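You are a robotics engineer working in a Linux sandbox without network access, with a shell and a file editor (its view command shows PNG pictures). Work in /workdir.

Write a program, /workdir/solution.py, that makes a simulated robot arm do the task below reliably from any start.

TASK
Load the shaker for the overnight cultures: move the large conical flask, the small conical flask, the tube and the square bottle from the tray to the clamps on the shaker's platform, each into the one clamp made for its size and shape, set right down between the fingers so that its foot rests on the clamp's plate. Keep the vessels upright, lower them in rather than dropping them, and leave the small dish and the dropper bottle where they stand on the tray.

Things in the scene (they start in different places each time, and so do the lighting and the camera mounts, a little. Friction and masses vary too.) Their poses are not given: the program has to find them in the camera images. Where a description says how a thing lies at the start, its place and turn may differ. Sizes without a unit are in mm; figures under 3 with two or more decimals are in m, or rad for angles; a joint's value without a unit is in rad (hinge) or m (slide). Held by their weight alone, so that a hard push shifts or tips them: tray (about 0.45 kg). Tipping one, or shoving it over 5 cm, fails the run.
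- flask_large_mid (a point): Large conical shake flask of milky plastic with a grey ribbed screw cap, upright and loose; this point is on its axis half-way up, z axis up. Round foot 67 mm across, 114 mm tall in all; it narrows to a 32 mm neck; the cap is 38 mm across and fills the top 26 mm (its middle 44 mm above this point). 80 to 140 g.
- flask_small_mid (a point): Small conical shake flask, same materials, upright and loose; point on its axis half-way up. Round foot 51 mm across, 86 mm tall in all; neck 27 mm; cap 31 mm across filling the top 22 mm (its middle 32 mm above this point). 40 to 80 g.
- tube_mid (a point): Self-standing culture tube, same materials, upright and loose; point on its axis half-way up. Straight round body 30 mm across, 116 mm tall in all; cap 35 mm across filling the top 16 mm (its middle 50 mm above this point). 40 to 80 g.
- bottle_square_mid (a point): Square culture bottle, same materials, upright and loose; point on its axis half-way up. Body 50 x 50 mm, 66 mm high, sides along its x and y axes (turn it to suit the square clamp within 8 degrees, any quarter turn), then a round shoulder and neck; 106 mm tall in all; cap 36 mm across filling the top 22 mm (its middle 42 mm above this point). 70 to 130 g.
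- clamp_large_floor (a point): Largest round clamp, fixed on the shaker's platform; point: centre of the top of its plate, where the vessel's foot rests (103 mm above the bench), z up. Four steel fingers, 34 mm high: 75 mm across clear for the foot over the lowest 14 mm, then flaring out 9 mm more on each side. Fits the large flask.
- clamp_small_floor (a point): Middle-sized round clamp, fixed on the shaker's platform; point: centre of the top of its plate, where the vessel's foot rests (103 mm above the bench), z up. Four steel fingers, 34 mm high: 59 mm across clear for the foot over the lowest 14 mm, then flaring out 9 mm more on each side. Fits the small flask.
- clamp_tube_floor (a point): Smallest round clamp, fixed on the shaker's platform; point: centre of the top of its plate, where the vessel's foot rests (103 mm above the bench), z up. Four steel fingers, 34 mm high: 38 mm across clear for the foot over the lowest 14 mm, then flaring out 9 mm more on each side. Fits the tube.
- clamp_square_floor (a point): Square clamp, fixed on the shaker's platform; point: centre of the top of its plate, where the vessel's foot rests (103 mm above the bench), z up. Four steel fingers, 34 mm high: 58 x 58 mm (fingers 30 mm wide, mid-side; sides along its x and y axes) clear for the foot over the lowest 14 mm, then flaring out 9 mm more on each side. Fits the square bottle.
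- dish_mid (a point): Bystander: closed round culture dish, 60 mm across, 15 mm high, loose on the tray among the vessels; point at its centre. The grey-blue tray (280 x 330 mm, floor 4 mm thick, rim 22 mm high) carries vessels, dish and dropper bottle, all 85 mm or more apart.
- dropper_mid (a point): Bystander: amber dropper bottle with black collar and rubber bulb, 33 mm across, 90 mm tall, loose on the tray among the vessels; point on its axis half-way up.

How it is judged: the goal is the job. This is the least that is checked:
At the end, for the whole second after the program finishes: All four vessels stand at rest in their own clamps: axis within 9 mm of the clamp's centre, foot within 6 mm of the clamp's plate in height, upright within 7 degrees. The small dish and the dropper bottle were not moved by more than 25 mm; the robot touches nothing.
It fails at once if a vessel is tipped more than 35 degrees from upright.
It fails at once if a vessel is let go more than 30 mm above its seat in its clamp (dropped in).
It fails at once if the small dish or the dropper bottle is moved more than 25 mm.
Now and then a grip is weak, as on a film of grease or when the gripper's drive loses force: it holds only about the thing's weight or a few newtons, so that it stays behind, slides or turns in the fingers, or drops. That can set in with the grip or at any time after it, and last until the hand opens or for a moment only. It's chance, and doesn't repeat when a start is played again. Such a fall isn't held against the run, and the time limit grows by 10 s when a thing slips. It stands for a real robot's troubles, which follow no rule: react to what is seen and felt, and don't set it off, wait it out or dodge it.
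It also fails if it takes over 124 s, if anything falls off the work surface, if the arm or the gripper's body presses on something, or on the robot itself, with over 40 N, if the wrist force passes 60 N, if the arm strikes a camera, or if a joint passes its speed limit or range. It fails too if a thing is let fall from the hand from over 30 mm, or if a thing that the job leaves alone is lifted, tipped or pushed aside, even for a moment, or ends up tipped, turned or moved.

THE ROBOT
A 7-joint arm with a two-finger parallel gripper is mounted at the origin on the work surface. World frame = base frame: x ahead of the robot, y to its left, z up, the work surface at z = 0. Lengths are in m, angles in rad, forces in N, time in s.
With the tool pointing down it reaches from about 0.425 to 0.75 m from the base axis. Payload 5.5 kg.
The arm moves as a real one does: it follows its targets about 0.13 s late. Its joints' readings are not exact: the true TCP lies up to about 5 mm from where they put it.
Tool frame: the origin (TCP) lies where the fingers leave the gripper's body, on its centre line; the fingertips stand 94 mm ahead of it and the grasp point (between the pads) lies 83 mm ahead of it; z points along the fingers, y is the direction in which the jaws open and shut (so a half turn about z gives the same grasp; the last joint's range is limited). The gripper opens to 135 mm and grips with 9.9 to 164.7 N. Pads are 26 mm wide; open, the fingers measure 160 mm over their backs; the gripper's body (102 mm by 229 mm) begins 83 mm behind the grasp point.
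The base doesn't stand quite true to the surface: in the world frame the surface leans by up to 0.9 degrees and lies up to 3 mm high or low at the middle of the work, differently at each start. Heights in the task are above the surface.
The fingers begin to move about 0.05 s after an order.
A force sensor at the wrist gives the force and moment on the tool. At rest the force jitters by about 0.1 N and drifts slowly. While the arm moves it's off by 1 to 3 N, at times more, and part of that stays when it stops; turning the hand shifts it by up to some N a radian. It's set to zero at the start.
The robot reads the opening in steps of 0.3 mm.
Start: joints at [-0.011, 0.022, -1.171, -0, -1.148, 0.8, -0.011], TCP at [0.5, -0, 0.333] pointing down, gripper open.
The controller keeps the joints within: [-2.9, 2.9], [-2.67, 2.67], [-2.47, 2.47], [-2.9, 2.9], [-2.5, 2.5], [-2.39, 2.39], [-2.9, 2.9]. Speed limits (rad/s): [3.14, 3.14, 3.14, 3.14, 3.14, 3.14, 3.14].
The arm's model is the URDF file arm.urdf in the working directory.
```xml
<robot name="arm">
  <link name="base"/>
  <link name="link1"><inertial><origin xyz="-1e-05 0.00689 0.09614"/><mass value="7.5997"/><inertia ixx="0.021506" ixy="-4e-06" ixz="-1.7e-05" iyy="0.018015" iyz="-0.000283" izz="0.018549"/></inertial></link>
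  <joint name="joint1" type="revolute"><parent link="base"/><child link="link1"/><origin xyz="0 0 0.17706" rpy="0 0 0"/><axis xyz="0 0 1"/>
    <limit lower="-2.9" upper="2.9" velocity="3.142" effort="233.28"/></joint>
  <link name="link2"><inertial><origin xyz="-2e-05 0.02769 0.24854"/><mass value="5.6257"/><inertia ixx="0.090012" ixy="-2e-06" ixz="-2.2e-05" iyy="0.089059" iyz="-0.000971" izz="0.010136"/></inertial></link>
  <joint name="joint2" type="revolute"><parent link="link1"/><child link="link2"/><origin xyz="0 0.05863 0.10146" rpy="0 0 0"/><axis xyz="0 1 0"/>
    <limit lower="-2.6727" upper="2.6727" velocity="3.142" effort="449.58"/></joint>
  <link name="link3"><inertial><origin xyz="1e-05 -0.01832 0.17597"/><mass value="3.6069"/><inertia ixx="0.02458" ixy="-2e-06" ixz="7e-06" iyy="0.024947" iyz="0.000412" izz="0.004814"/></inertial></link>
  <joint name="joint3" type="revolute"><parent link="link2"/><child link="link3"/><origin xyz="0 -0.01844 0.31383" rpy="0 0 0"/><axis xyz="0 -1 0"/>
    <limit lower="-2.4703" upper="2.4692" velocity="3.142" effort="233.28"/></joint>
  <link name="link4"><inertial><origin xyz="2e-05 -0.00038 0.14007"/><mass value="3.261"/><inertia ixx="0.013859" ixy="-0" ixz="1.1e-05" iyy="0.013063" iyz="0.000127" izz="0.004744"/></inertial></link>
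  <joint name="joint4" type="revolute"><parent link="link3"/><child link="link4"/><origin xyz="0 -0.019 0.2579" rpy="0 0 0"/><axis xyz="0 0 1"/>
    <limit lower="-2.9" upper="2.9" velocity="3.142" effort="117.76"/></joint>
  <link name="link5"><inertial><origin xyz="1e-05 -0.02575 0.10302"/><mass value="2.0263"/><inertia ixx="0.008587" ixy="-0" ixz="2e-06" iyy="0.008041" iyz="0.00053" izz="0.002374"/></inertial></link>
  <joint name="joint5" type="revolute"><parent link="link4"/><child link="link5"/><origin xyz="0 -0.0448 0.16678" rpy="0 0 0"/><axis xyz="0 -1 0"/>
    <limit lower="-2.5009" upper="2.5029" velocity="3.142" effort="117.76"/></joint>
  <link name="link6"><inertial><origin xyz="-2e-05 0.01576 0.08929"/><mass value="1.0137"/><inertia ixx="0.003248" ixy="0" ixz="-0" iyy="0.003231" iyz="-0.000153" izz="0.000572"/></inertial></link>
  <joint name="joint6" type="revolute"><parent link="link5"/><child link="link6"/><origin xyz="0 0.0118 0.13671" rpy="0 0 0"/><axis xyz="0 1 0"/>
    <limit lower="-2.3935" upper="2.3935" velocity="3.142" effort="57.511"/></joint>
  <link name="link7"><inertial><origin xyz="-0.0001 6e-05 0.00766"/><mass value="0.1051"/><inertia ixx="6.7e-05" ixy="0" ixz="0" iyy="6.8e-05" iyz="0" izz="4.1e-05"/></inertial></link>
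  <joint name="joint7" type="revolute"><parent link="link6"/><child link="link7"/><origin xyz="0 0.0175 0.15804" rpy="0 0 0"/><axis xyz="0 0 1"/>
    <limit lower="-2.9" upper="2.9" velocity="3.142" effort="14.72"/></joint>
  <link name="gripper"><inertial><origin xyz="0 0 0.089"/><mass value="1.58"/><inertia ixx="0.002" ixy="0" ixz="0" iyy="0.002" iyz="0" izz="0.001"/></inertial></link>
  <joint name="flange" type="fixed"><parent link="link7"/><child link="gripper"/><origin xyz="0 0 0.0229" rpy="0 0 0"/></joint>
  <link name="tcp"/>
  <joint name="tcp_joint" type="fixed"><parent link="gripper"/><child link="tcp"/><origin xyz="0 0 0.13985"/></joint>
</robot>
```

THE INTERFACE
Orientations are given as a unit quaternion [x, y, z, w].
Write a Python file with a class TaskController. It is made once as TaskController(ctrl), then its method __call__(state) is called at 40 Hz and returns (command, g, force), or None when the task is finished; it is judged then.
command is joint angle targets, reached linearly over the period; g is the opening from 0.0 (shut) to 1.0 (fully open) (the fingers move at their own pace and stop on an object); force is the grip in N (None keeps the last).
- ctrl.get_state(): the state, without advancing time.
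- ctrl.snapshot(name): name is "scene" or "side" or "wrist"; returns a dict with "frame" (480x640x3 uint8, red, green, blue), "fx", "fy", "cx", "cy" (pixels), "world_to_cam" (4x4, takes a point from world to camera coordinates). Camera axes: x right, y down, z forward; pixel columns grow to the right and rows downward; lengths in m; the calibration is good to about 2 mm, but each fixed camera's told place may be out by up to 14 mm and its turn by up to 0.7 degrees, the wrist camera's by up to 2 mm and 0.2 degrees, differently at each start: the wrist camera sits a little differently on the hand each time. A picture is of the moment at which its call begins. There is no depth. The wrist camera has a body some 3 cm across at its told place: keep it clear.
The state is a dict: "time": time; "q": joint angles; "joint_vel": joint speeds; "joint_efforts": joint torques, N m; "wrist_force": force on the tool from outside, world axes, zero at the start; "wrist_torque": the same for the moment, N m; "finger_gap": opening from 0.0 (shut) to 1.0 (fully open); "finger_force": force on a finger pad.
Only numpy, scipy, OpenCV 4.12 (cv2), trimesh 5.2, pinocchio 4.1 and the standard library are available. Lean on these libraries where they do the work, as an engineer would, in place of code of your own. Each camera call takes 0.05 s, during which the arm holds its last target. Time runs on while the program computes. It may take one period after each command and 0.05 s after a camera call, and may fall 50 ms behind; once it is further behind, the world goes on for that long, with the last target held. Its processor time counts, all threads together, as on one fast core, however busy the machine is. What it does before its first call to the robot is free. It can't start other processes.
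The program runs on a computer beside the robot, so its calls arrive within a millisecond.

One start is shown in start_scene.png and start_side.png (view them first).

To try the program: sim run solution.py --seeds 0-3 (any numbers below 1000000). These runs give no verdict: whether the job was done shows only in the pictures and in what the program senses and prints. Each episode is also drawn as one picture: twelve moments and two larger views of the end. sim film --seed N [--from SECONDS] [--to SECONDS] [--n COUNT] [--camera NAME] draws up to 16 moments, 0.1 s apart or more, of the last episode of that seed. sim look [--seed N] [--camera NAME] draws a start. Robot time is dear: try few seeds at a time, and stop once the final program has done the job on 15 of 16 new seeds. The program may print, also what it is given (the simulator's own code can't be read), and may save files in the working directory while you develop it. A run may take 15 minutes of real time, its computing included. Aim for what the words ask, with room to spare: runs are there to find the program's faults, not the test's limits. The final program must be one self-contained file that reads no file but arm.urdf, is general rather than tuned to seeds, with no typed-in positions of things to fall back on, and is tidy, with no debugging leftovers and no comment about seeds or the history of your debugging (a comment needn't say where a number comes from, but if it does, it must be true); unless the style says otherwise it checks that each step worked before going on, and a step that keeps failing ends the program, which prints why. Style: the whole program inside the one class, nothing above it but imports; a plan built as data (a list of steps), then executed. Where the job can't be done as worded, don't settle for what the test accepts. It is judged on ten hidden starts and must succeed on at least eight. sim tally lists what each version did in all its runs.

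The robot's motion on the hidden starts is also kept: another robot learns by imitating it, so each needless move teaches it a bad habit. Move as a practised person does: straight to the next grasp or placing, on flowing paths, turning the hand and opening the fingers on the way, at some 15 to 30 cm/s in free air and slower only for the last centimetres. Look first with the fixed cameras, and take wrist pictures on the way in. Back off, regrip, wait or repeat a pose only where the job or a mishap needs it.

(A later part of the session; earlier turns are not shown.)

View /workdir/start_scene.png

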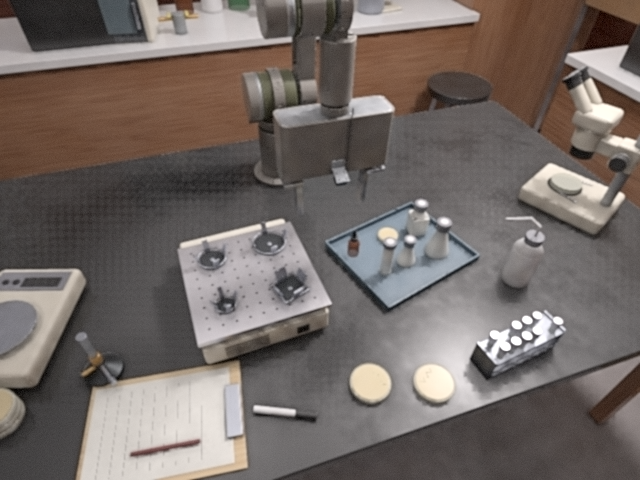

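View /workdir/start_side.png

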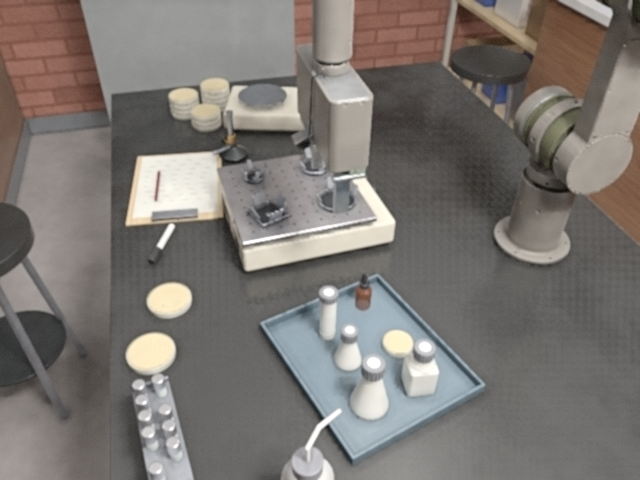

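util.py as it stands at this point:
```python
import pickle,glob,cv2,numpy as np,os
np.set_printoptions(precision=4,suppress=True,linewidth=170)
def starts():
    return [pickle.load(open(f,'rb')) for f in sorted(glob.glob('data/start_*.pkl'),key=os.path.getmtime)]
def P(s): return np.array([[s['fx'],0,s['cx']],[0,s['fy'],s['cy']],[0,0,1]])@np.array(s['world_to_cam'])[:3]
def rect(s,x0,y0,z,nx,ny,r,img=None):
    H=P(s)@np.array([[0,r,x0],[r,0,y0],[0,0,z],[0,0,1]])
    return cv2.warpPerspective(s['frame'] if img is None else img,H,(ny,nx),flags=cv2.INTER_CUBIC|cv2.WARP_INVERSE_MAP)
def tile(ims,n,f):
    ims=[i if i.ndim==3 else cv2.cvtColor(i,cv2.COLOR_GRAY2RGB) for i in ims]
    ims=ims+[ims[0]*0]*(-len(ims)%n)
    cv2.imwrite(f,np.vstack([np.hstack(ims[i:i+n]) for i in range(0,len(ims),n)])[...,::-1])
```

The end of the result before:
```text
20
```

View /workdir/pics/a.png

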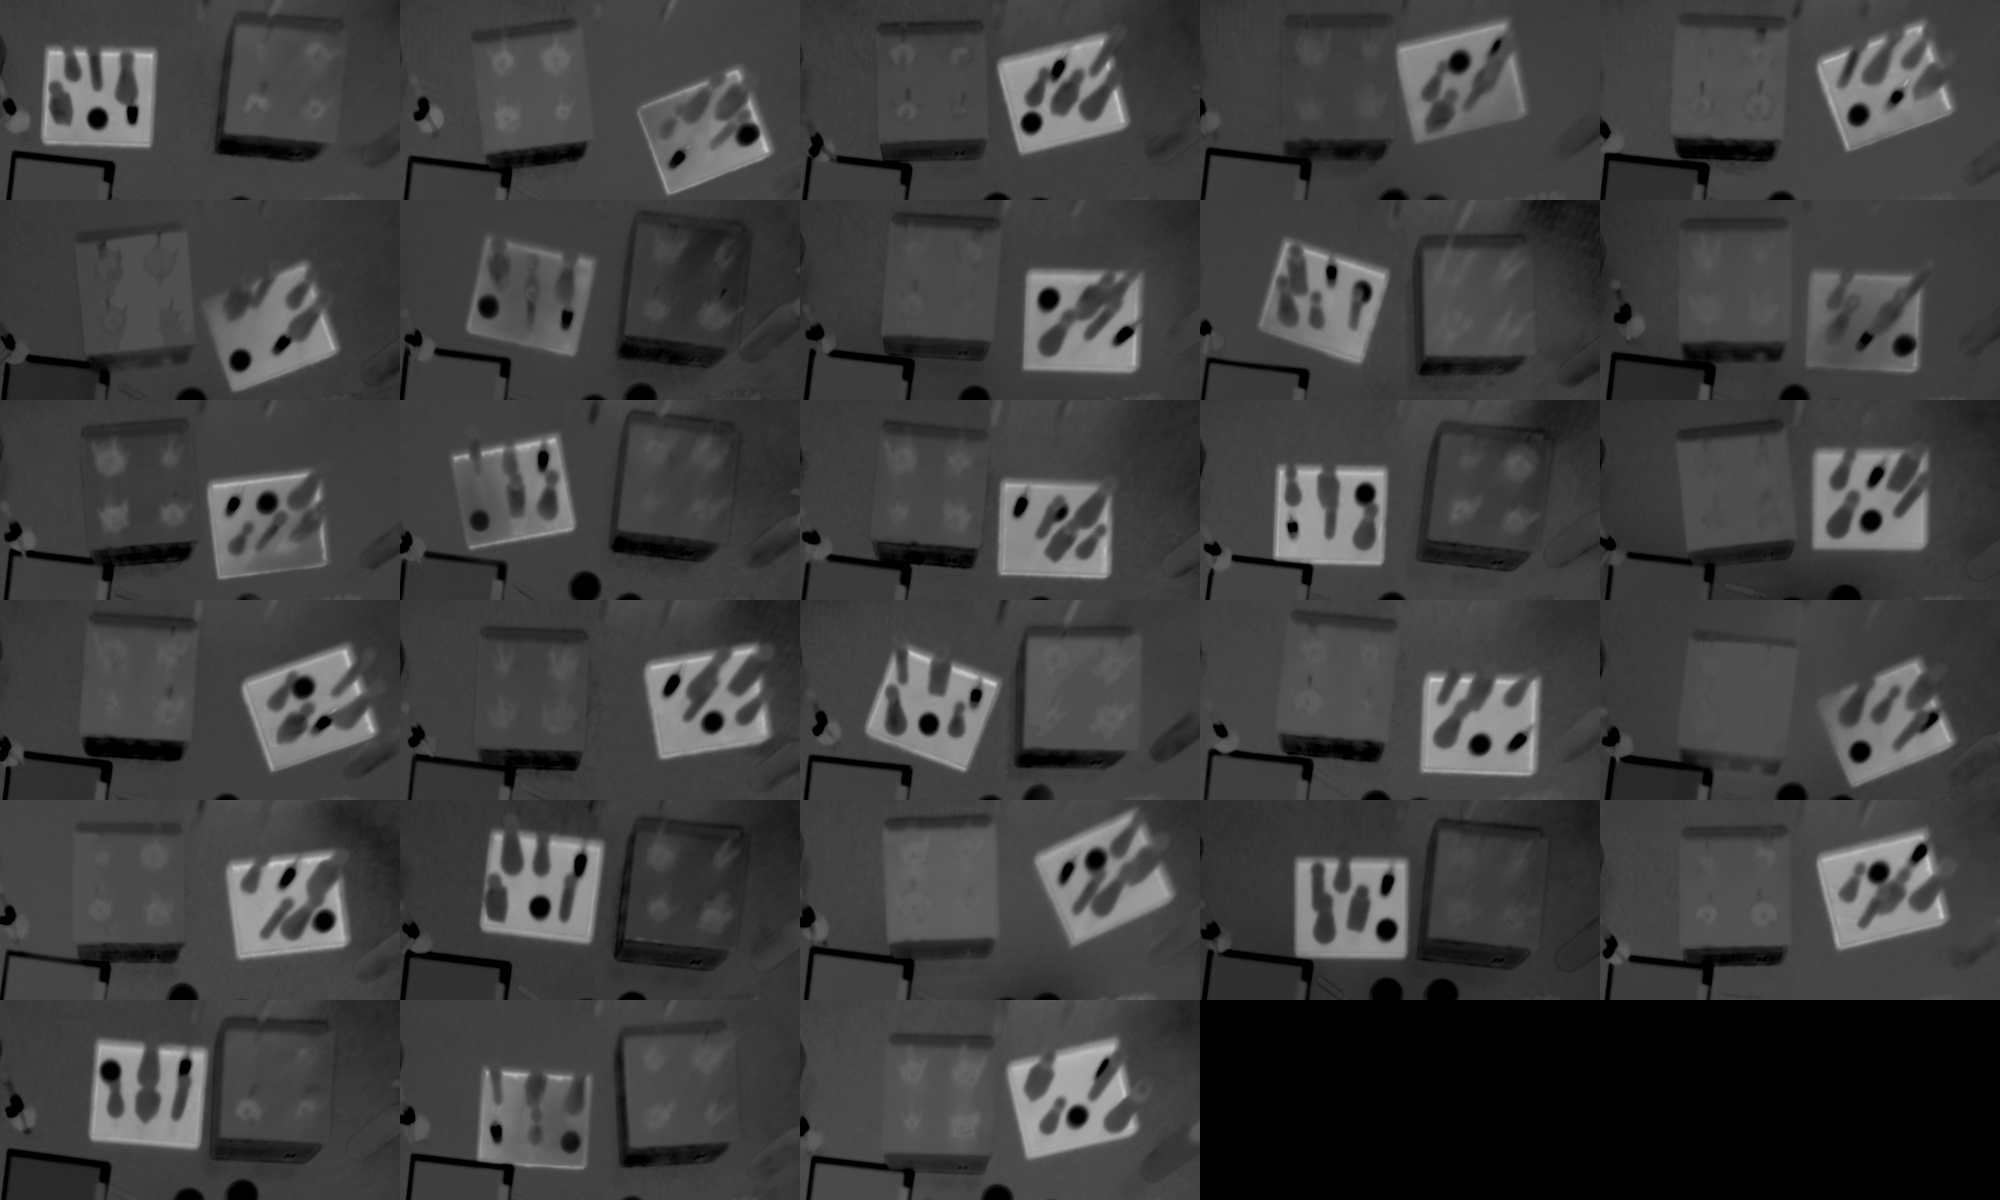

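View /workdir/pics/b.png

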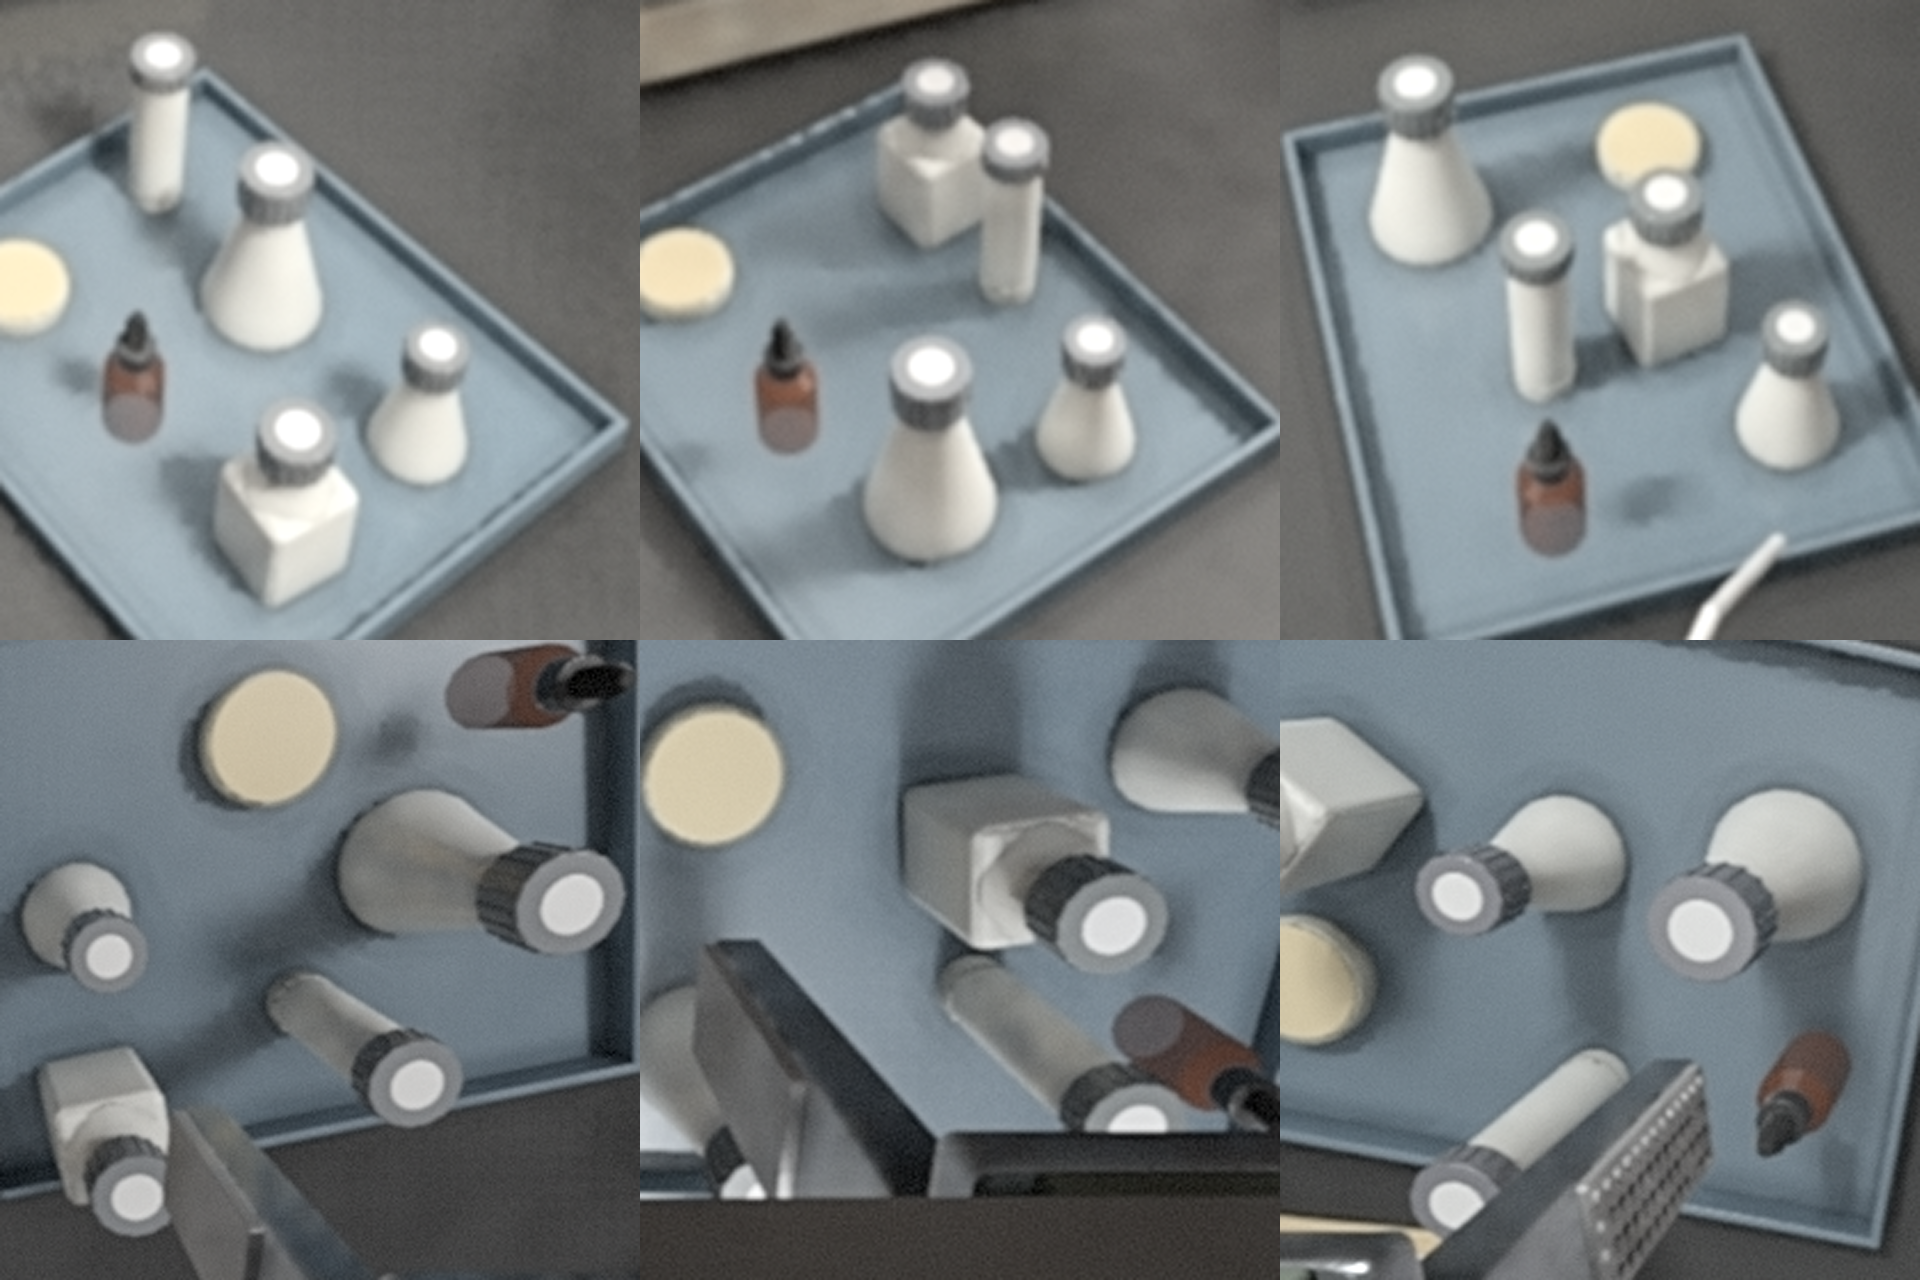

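```bash
cd /workdir; mkdir -p src; cat > src/a_head.py <<'E'
import itertools
from types import SimpleNamespace

import cv2
import numpy as np
import pinocchio as pin
from scipy import ndimage, optimize


class TaskController:
    """Moves four culture vessels from the tray into their clamps on the shaker.

    The fixed cameras give the layout. Wrist pictures taken on the way refine it, from the
    white disc on each cap and the screw in the middle of each clamp. Each vessel is held by
    its cap and lowered until the wrist feels the plate.

    A pose is (x, y, z, yaw) of the grasp point, with the tool pointing down.
    """

    class Failure(Exception):
        """The job cannot go on."""

    # body: (height, radius) rings from the foot up; plate: half-width of the clamp's plate.
    KINDS = {
        "large flask": SimpleNamespace(height=0.114, foot=0.0335, cap=0.019, cap_height=0.026, plate=0.040,
                                       body=((0, 0.032), (0.008, 0.0335), (0.076, 0.016))),
        "small flask": SimpleNamespace(height=0.086, foot=0.0255, cap=0.0155, cap_height=0.022, plate=0.032,
                                       body=((0, 0.024), (0.006, 0.0255), (0.056, 0.0135))),
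        "tube": SimpleNamespace(height=0.116, foot=0.015, cap=0.0175, cap_height=0.016, plate=0.0215,
                                body=((0, 0.015), (0.100, 0.015))),
        "square bottle": SimpleNamespace(height=0.106, foot=0.0354, cap=0.018, cap_height=0.022, plate=0.0315,
                                         body=((0, 0.0345), (0.066, 0.0345))),
    }
    SQUARE = "square bottle"
    DISC_SHARE = 0.6                    # white disc's share of the cap's width
    SCREW_RADIUS = 0.0053
    TRAY_SIZE, TRAY_FLOOR, TRAY_RIM = (0.280, 0.330), 0.004, 0.022
    PLATFORM_SIZE, CLAMP_PITCH = 0.300, 0.152
    PLATE_Z, CLAMP_HEIGHT = 0.103, 0.034
    QUARTER = np.radians(np.arange(0, 90, 3))   # turns tried for the square things

    GRASP_DEPTH, TIP_DEPTH, FULL_GAP = 0.083, 0.094, 0.135
E
cat > src/c_vision.py <<'E'

    # ------------------------------------------------------------------ camera geometry

    @staticmethod
    def _turn(angle):
        return pin.rpy.rpyToMatrix(0.0, 0.0, float(angle))

    @staticmethod
    def _ring(radius, z, count=16, phase=0.0):
        a = phase + np.arange(count) * 2 * np.pi / count
        return np.column_stack([radius * np.cos(a), radius * np.sin(a), np.full(count, z)])

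    def _rectangle(self, centre, size, yaw):
        corners = np.array([[1, 1, 0], [-1, 1, 0], [-1, -1, 0], [1, -1, 0]]) * [size[0] / 2, size[1] / 2, 0]
        return corners @ self._turn(yaw).T + centre

    def _vessel_parts(self, kind, yaw=0.0):
        """The vessel as convex point sets, measured from the centre of its foot."""
        k = self.KINDS[kind]
        count = 4 if kind == self.SQUARE else 16
        return [np.vstack([self._ring(r, z, count, yaw + np.pi / 4) for z, r in k.body]),
                np.vstack([self._ring(0.85 * k.cap, k.body[-1][0]), self._ring(k.cap, k.height)])]

    @staticmethod
    def _project(view, points):
        p = (points - view.eye) @ view.matrix.T
        return p[..., :2] / np.maximum(p[..., 2:], 0.01)

    @staticmethod
    def _on_plane(view, points, z):
        """Where the lines of sight through the points meet the level plane at height z."""
        rays = points - view.eye
        return view.eye + rays * (z - view.eye[2]) / rays[..., 2:]

    @staticmethod
    def _fill(image, pixels, value):
        hull = cv2.convexHull(np.round(pixels * 16).astype(np.int32))
        cv2.fillConvexPoly(image, hull, value, shift=4)

    @staticmethod
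    def _top_view(view, image, centre, half, step):
        """The image redrawn on the level plane through centre: columns along x, rows along y."""
        n = int(round(half / step))
        corner = centre - view.eye - [n * step, n * step, 0]
        warp = view.matrix @ np.column_stack([[step, 0, 0], [0, step, 0], corner])
        return cv2.warpPerspective(image, warp, (2 * n + 1, 2 * n + 1),
                                   flags=cv2.INTER_LINEAR | cv2.WARP_INVERSE_MAP)

    @staticmethod
    def _match(patch, template, step, method=cv2.TM_CCOEFF_NORMED):
        """Best score of a template in a top view, and its offset from the view's centre."""
        scores = cv2.matchTemplate(patch, template, method)
        _, best, _, at = cv2.minMaxLoc(scores)
        return best, np.append((np.array(at) - (len(scores) - 1) / 2) * step, 0)

    def _make_view(self, shot, tool, gap):
        """A picture with its projection, its channels and a mask of what the hand leaves free."""
        to_cam = np.asarray(shot["world_to_cam"])
        lens = np.array([[shot["fx"], 0, shot["cx"]], [0, shot["fy"], shot["cy"]], [0, 0, 1]])
        red, green, blue = cv2.split(shot["frame"].astype(np.float32))
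        grey = (red + green + blue) / 3
        view = SimpleNamespace(matrix=lens @ to_cam[:3, :3], eye=-to_cam[:3, :3].T @ to_cam[:3, 3], grey=grey,
                               blue=cv2.GaussianBlur(((green + blue) / 2 - red) / (grey + 20), (0, 0), 0.8),
                               free=np.ones(grey.shape, np.float32), tool=tool)
        boxes = [((-0.054, 0.054), (-0.118, 0.118), (-0.06 if self._near_hand(view) else -0.15, 0.001))]
        boxes += [((-0.015, 0.015), (s * gap / 2, s * (gap / 2 + 0.015)), (0, self.TIP_DEPTH + 0.002))
                  for s in (-1, 1)]
        for box in boxes:
            corners = np.array(list(itertools.product(*box))) @ tool[:3, :3].T + tool[:3, 3]
            self._fill(view.free, self._project(view, corners), 0)
        return view

    def _near_hand(self, view):
        return np.linalg.norm(view.eye - view.tool[:3, 3]) < 0.2

    # ------------------------------------------------------------------ fixed cameras

    def _fit_tray(self, view, centre, reach, yaws, step):
        """The tray's rim as (score, centre, yaw), searched for within reach of centre."""
        half = 0.24
        blue = (np.clip((view.blue - 0.10) / 0.05, -1, 1) + 0.4) * view.free
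        patch = self._top_view(view, blue, centre, half + reach, step)
        n, fits = int(round(half / step)), []
        for yaw in yaws:
            rim = self._rectangle(centre, self.TRAY_SIZE, yaw)
            outline = np.vstack([rim, self._on_plane(view, rim * [1, 1, 0], centre[2])])
            template = np.zeros((2 * n + 1, 2 * n + 1), np.float32)
            self._fill(template, (outline - centre)[:, :2] / step + n, 1)
            score, offset = self._match(patch, template, step, cv2.TM_CCORR)
            fits.append((score / template.sum(), centre + offset, yaw))
        return max(fits, key=lambda fit: fit[0])

    def _find_tray(self, views):
        """Finds the tray, and shifts the cameras' told places so that they agree on it."""
        ahead = np.array([0.5, 0.0, self.TRAY_RIM])
        score, centre, yaw = self._fit_tray(views[0], ahead, 0.6, np.radians(np.arange(0, 180, 10)), 0.012)
        if score < 0.3:
            raise self.Failure("the tray is not in view")
        _, centre, yaw = self._fit_tray(views[0], centre, 0.024, yaw + np.radians(np.arange(-7.5, 8, 1.5)), 0.003)
        seen = [self._fit_tray(view, centre, 0.05, [yaw], 0.002)[1] for view in views]
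        self.tray = SimpleNamespace(point=np.mean(seen, axis=0), yaw=yaw)
        for view, point in zip(views, seen):
            view.eye = view.eye + self.tray.point - point

    def _find_clamps(self, view):
        """Finds the bright platform with its four dark clamps, and rates each for every kind."""
        step, n = 0.008, 28
        ahead = np.array([0.5, 0.0, self.PLATE_Z])
        patch = self._top_view(view, np.sqrt(cv2.GaussianBlur(view.grey, (0, 0), 1.5)), ahead, 0.72, step)
        fits = []
        for yaw in np.radians(np.arange(0, 90, 5)):
            template = np.zeros((2 * n + 1, 2 * n + 1), np.float32)
            self._fill(template, self._rectangle(0, [self.PLATFORM_SIZE] * 2, yaw)[:, :2] / step + n, 1)
            spots = self._rectangle(0, [self.CLAMP_PITCH] * 2, yaw)
            for spot in spots:
                self._fill(template, (spot + self._ring(0.03, 0))[:, :2] / step + n, -0.5)
            score, offset = self._match(patch, cv2.GaussianBlur(template, (0, 0), 1), step)
            fits.append((score, ahead + offset, yaw, spots))
        score, centre, yaw, spots = max(fits, key=lambda fit: fit[0])
        if score < 0.4:
            raise self.Failure("the shaker is not in view")
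        self.platform = SimpleNamespace(point=centre, yaw=yaw, score=score)
        self.clamps = []
        for spot in centre + spots:
            patch = self._top_view(view, view.grey, spot, 0.09, 0.002)
            fits = [max((self._match(patch, self._clamp_template(view, spot, kind, turn, 0.002), 0.002)
                         for turn in self.QUARTER[::5]), key=lambda fit: fit[0]) for kind in self.KINDS]
            votes = np.array([fit[0] for fit in fits])
            self.clamps.append(self._site(spot + fits[votes.argmax()][1], votes))
        self._name_sites(self.clamps)

    def _clamp_template(self, view, point, kind, yaw, step):
        """Top view of a clamp as this camera sees it: dark plate and fingers on bright steel."""
        n, half = int(round(0.062 / step)), self.KINDS[kind].plate
        square = kind == self.SQUARE
        width = 0.015 if square else 0.006
        finger = np.array([[half + out, side, z] for out, z in ((-0.002, 0), (0.007, self.CLAMP_HEIGHT))
                           for side in (-width, width)])
        parts = [(finger @ self._turn(yaw + i * np.pi / 2).T, 0.4) for i in range(4)]
        parts.append((self._ring(half * 2 ** 0.5, 0, 4, yaw + np.pi / 4) if square else self._ring(half, 0, 24), 0))
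        template = np.ones((2 * n + 1, 2 * n + 1), np.float32)
        for part, shade in parts:
            self._fill(template, (self._on_plane(view, point + part, point[2]) - point)[:, :2] / step + n, shade)
        return template

    def _add_evidence(self, view):
        """Marks the colourless pixels over the tray +1 (a vessel) and the tray's own -1."""
        inside = np.zeros_like(view.grey)
        rim = self._rectangle(self.tray.point, np.subtract(self.TRAY_SIZE, 0.012), self.tray.yaw)
        self._fill(inside, self._project(view, rim), 1)
        top = self._rectangle(self.platform.point, [self.PLATFORM_SIZE + 0.02] * 2, self.platform.yaw)
        self._fill(inside, self._project(view, top), 0)
        tray_blue = np.clip(cv2.dilate(cv2.blur(view.blue, (7, 7)), np.ones((25, 25))), 0.10, 0.24)
        colourless = np.clip((0.4 - view.blue / tray_blue) * 4, -1, 1)
        not_warm = np.clip((view.blue + 0.10) / 0.03, -0.3, 1)
        view.evidence = np.minimum(colourless, not_warm) * inside * view.free

    def _silhouette(self, view, parts, foot):
        """A vessel's mask within its bounding box, and the box's corner in the picture."""
        outlines = [self._project(view, part + foot) for part in parts]
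        x, y, w, h = cv2.boundingRect(np.clip(np.vstack(outlines), 0, [639, 479]).astype(np.float32))
        mask = np.zeros((h, w), np.float32)
        for outline in outlines:
            self._fill(mask, outline - [x, y], 1)
        return mask, np.s_[y:y + h, x:x + w]

    @staticmethod
    def _pixel_area(view, point):
        """Area that one pixel covers at the point, in units of 10 cm^2."""
        return 1e3 * (view.matrix[2] @ (point - view.eye)) ** 2 / np.linalg.det(view.matrix)

    def _overlap(self, view, parts, foot):
        mask, box = self._silhouette(view, parts, foot)
        return float((view.evidence[box] * mask).sum()) * self._pixel_area(view, foot)

    def _vessel_candidates(self, views, kind, count):
        """The likeliest places of one kind of vessel on the tray, as (foot, cap score)."""
        parts, up = self._vessel_parts(kind, 0.4), [0, 0, self.KINDS[kind].height]
        axes = [np.arange(0.025 - size / 2, size / 2 - 0.025, 0.004) for size in self.TRAY_SIZE]
        middle = np.append(self.tray.point[:2], self.TRAY_FLOOR)
        feet = np.stack(np.meshgrid(*axes, [0.0]), -1)[:, :, 0] @ self._turn(self.tray.yaw).T + middle

        def sample(view, image, points):
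            return cv2.remap(image, self._project(view, points).astype(np.float32), None, cv2.INTER_LINEAR)

        def cap_score(points):
            return sum(sample(view, view.spots, points + up) for view in views)

        scores = cap_score(feet)
        for view in views:
            mask, (rows, cols) = self._silhouette(view, parts, middle)
            anchor = np.round(self._project(view, middle) - [cols.start, rows.start]).astype(int)
            scores += self._pixel_area(view, middle) * sample(
                view, cv2.filter2D(view.evidence, -1, mask, anchor=anchor.tolist()), feet)
        found, around = [], np.vstack([np.zeros(3), self._ring(1.0, 0, 6)])
        for _ in range(count):
            foot = feet[np.unravel_index(scores.argmax(), scores.shape)]
            scores[np.linalg.norm(feet - foot, axis=2) < 0.035] = -np.inf
            for step in (0.005, 0.0025):
                tries = foot + step * around
                caps = cap_score(tries[None])[0]
                best = np.argmax(caps + [sum(self._overlap(view, parts, t) for view in views) for t in tries])
                foot = tries[best]
            found.append((foot, caps[best]))
        return found

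    def _find_vessels(self, views):
        """Chooses the four places whose silhouettes together explain the pictures best."""
        count = 7
        for view in views:
            self._add_evidence(view)
            disc = 0.010 / np.sqrt(1e-3 * self._pixel_area(view, self.tray.point))
            light = np.log(view.grey + 10)
            spots = cv2.GaussianBlur(light, (0, 0), 0.5 * disc) - cv2.GaussianBlur(light, (0, 0), 1.3 * disc)
            view.spots = 5 * np.clip(cv2.dilate(spots, np.ones((3, 3))), 0, 0.2) * view.free
        found = [(kind, *c) for kind in self.KINDS for c in self._vessel_candidates(views, kind, count)]
        feet = np.array([foot for _, foot, _ in found])
        gain = np.array([cap for _, _, cap in found], float)
        clash = 100.0 * (np.linalg.norm(feet[:, None] - feet, axis=2) < 0.068)
        for view in views:
            used, masks = view.evidence != 0, []
            for kind, foot, _ in found:
                image = np.zeros(used.shape, bool)
                mask, box = self._silhouette(view, self._vessel_parts(kind, 0.4), foot)
                image[box] = mask
                masks.append(image[used])
            masks = np.array(masks, np.float32)
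            shared = (masks * view.evidence[used]) @ masks.T * self._pixel_area(view, self.tray.point)
            gain += shared.diagonal()
            clash += shared
        picks = np.indices([count] * 4).reshape(4, -1) + count * np.arange(4)[:, None]
        totals = gain[picks].sum(0) - sum(clash[a, b] for a, b in itertools.combinations(picks, 2))
        self.vessels = [self._site(feet[i] + [0, 0, k.height], 0.5 * np.eye(4)[i // count])
                        for i, k in zip(picks[:, totals.argmax()], self.KINDS.values())]
        self._name_sites(self.vessels)
        b = picks[:, totals.argmax()]; far = (np.linalg.norm(feet[picks] - feet[b][:, None], axis=2) > .03).any(0); self.dbg = (totals.max(), totals.max() - totals[far].max(), gain[b])  #DBG

    def _site(self, point, votes):
        """What is known of one vessel (point: top of its cap) or clamp (point: its screw)."""
        return SimpleNamespace(point=point, votes=votes, kind=None, sights=[], turns=np.zeros(len(self.QUARTER)),
                               loaded=False)

    def _name_sites(self, sites):
        """Gives each of four sites a different kind, by the votes so far."""
        for row, column in zip(*optimize.linear_sum_assignment([site.votes for site in sites], maximize=True)):
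            sites[row].kind = list(self.KINDS)[column]
E
cat src/a_head.py src/c_vision.py > vis.py
cat > t_coarse.py <<'E'
from util import *
import time,pinocchio as pin
cv2.setNumThreads(1)
from vis import TaskController as T
tool=np.diag([-1.,1,-1,1]);tool[:3,3]=[.5,0,.332]
ims=[];col=dict(zip(T.KINDS,[(255,0,0),(0,255,0),(255,255,0),(255,0,255)]))
for i,d in enumerate(starts()):
    c=T.__new__(T);t=time.process_time()
    V=[c._make_view(d[n],tool,.135) for n in('scene','side')]
    c._find_tray(V);t1=time.process_time();c._find_clamps(V[0]);t2=time.process_time();c._find_vessels(V);t3=time.process_time()
    M=np.array([s.votes for s in c.clamps]);import itertools
    tot=sorted(M[range(4),p].sum() for p in itertools.permutations(range(4)))
    print(i,'%.2f %.2f %.2f'%(t1-t,t2-t1,t3-t2),'plat %.2f clamp %.2f marg %.2f'%(c.platform.score,tot[-1],tot[-1]-tot[-2]),'ves %.1f marg %.2f'%c.dbg[:2],c.dbg[2].round(1),'r',np.round([np.hypot(*s.point[:2]) for s in c.vessels+c.clamps],2))
    for v,n,ctr in((V[0],'scene',c.tray.point),(V[1],'side',c.tray.point),(V[0],'scene',c.platform.point)):
        o=c._project(v,ctr+[0,0,.02]);w=85 if n=='scene' else 110;k=110/w
        im=cv2.warpAffine(d[n]['frame'],np.array([[k,0,110-k*o[0]],[0,k,110-k*o[1]]]),(220,220))
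        f=lambda p:tuple(((c._project(v,p)-o)*k+110).round().astype(int).tolist())
        for s in c.vessels: cv2.line(im,f(s.point),f(s.point*[1,1,0.03]),col[s.kind],2)
        for s in c.clamps: cv2.circle(im,f(s.point),3,col[s.kind],-1)
        ims.append(im)
tile(ims,9,'pics/a.png')
E
OMP_NUM_THREADS=1 python3 t_coarse.py
```

View /workdir/pics/a.png

```text
Traceback (most recent call last):
  File "/workdir/t_coarse.py", line 10, in <module>
    c._find_tray(V);t1=time.process_time();c._find_clamps(V[0]);t2=time.process_time();c._find_vessels(V);t3=time.process_time()
    ~~~~~~~~~~~~^^^
  File "/workdir/vis.py", line 140, in _find_tray
    raise self.Failure("the tray is not in view")
vis.TaskController.Failure: the tray is not in view
```

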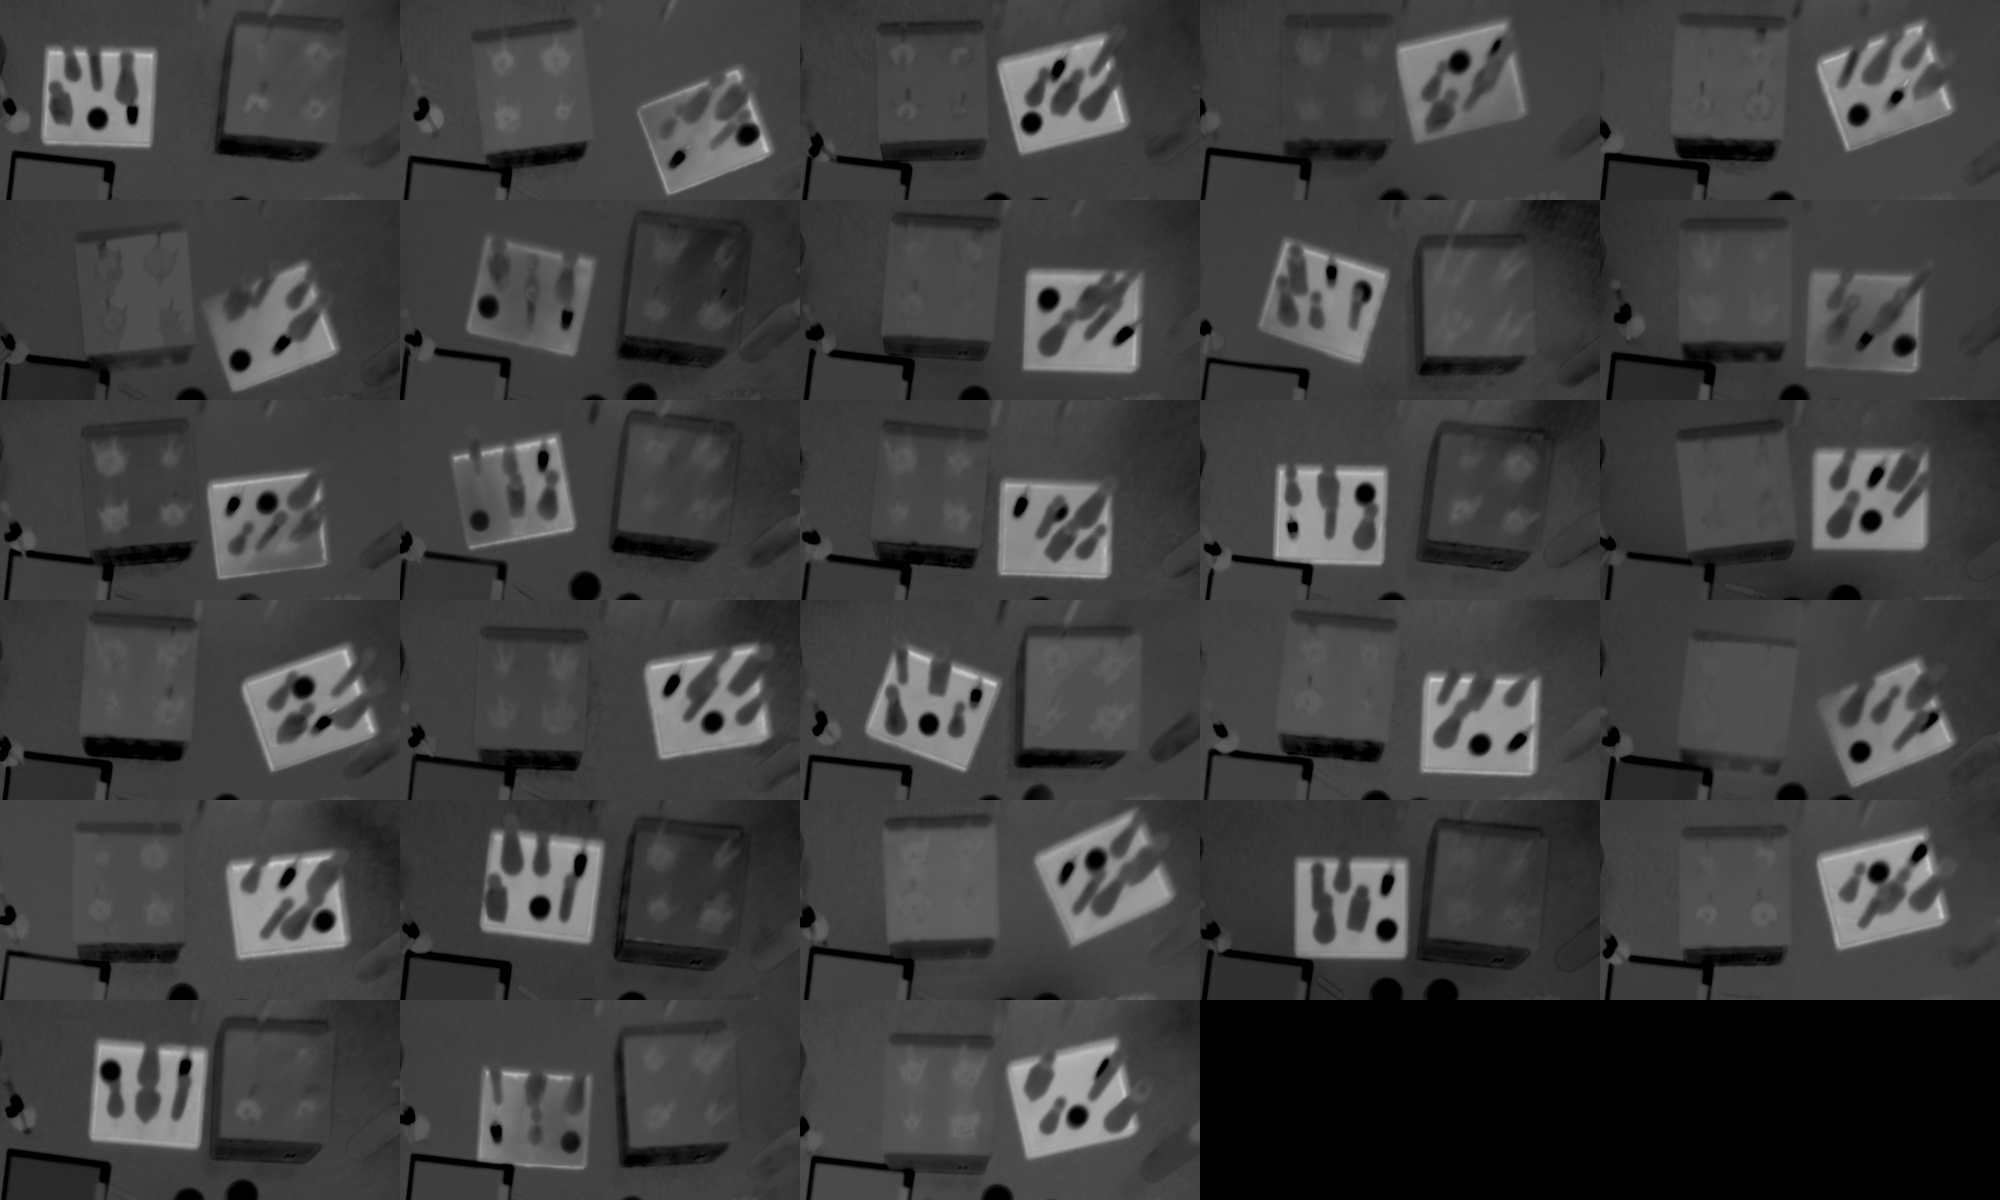

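```bash
cd /workdir; python3 -c "
from util import *
from vis import TaskController as T
tool=np.diag([-1.,1,-1,1]);tool[:3,3]=[.5,0,.332]
for d in starts()[:12]:
  c=T.__new__(T);v=c._make_view(d['scene'],tool,.135)
  f=c._fit_tray(v,np.array([.5,0,.022]),.6,np.radians(np.arange(0,180,10)),.012)
  print(v.free.mean().round(2),f,[np.percentile(c._top_view(u,u.blue,f[1],.12,.002),[5,15,50,70,90]).round(2) for u in (v,c._make_view(d['side'],tool,.135))])
"
```

```text
0.96 (np.float32(0.1108168), array([ 0.488, -0.3  ,  0.022]), np.float64(2.9670597283903604)) [array([-0.11, -0.04,  0.09,  0.11,  0.12]), array([-0.12, -0.06,  0.02,  0.09,  0.12])]
0.96 (np.float32(6.228077e-08), array([-0.1  ,  0.228,  0.022]), np.float64(0.5235987755982988)) [array([-0.09, -0.09, -0.08, -0.08, -0.08]), array([-0.05, -0.04, -0.03,  0.  ,  0.  ])]
0.96 (np.float32(0.14704548), array([0.476, 0.18 , 0.022]), np.float64(0.3490658503988659)) [array([-0.11, -0.04,  0.07,  0.11,  0.12]), array([-0.13, -0.03,  0.09,  0.11,  0.11])]
0.96 (np.float32(1.03801284e-07), array([-0.04 ,  0.24 ,  0.022]), np.float64(2.792526803190927)) [array([-0.11, -0.1 , -0.09, -0.08, -0.02]), array([-0.04, -0.03, -0.03,  0.  ,  0.  ])]
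0.96 (np.float32(1.01861076e-07), array([-0.064,  0.156,  0.022]), np.float64(1.5707963267948966)) [array([-0.11, -0.11, -0.1 , -0.1 , -0.08]), array([-0.06, -0.04, -0.03, -0.02, -0.02])]
0.96 (np.float32(8.395482e-08), array([-0.076,  0.18 ,  0.022]), np.float64(2.6179938779914944)) [array([-0.08, -0.08, -0.07, -0.07, -0.06]), array([-0.05, -0.03, -0.03, -0.03,  0.  ])]
0.96 (np.float32(1.6814093e-07), array([-0.1  ,  0.168,  0.022]), np.float64(1.2217304763960306)) [array([-0.09, -0.09, -0.08, -0.08, -0.07]), array([-0.04, -0.03, -0.02,  0.  ,  0.  ])]
0.96 (np.float32(0.03906185), array([0.56 , 0.24 , 0.022]), np.float64(0.0)) [array([-0.08, -0.04,  0.05,  0.1 ,  0.12]), array([-0.06, -0.02,  0.09,  0.11,  0.12])]
0.96 (np.float32(1.426055e-07), array([-0.088,  0.132,  0.022]), np.float64(1.5707963267948966)) [array([-0.09, -0.09, -0.09, -0.09, -0.08]), array([-0.07, -0.04, -0.03, -0.03,  0.  ])]
0.96 (np.float32(1.2507203e-07), array([-0.1  ,  0.228,  0.022]), np.float64(1.3962634015954636)) [array([-0.09, -0.09, -0.08, -0.07, -0.06]), array([-0.04, -0.04,  0.  ,  0.  ,  0.  ])]
0.96 (np.float32(1.03801284e-07), array([-0.1  ,  0.168,  0.022]), np.float64(1.7453292519943295)) [array([-0.11, -0.1 , -0.1 , -0.1 , -0.09]), array([-0.08, -0.06, -0.05,  0.  ,  0.  ])]
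0.96 (np.float32(1.6211197e-07), array([0.02 , 0.168, 0.022]), np.float64(0.0)) [array([-0.1 , -0.1 , -0.09, -0.08, -0.01]), array([-0.07, -0.03, -0.03, -0.03,  0.  ])]
```

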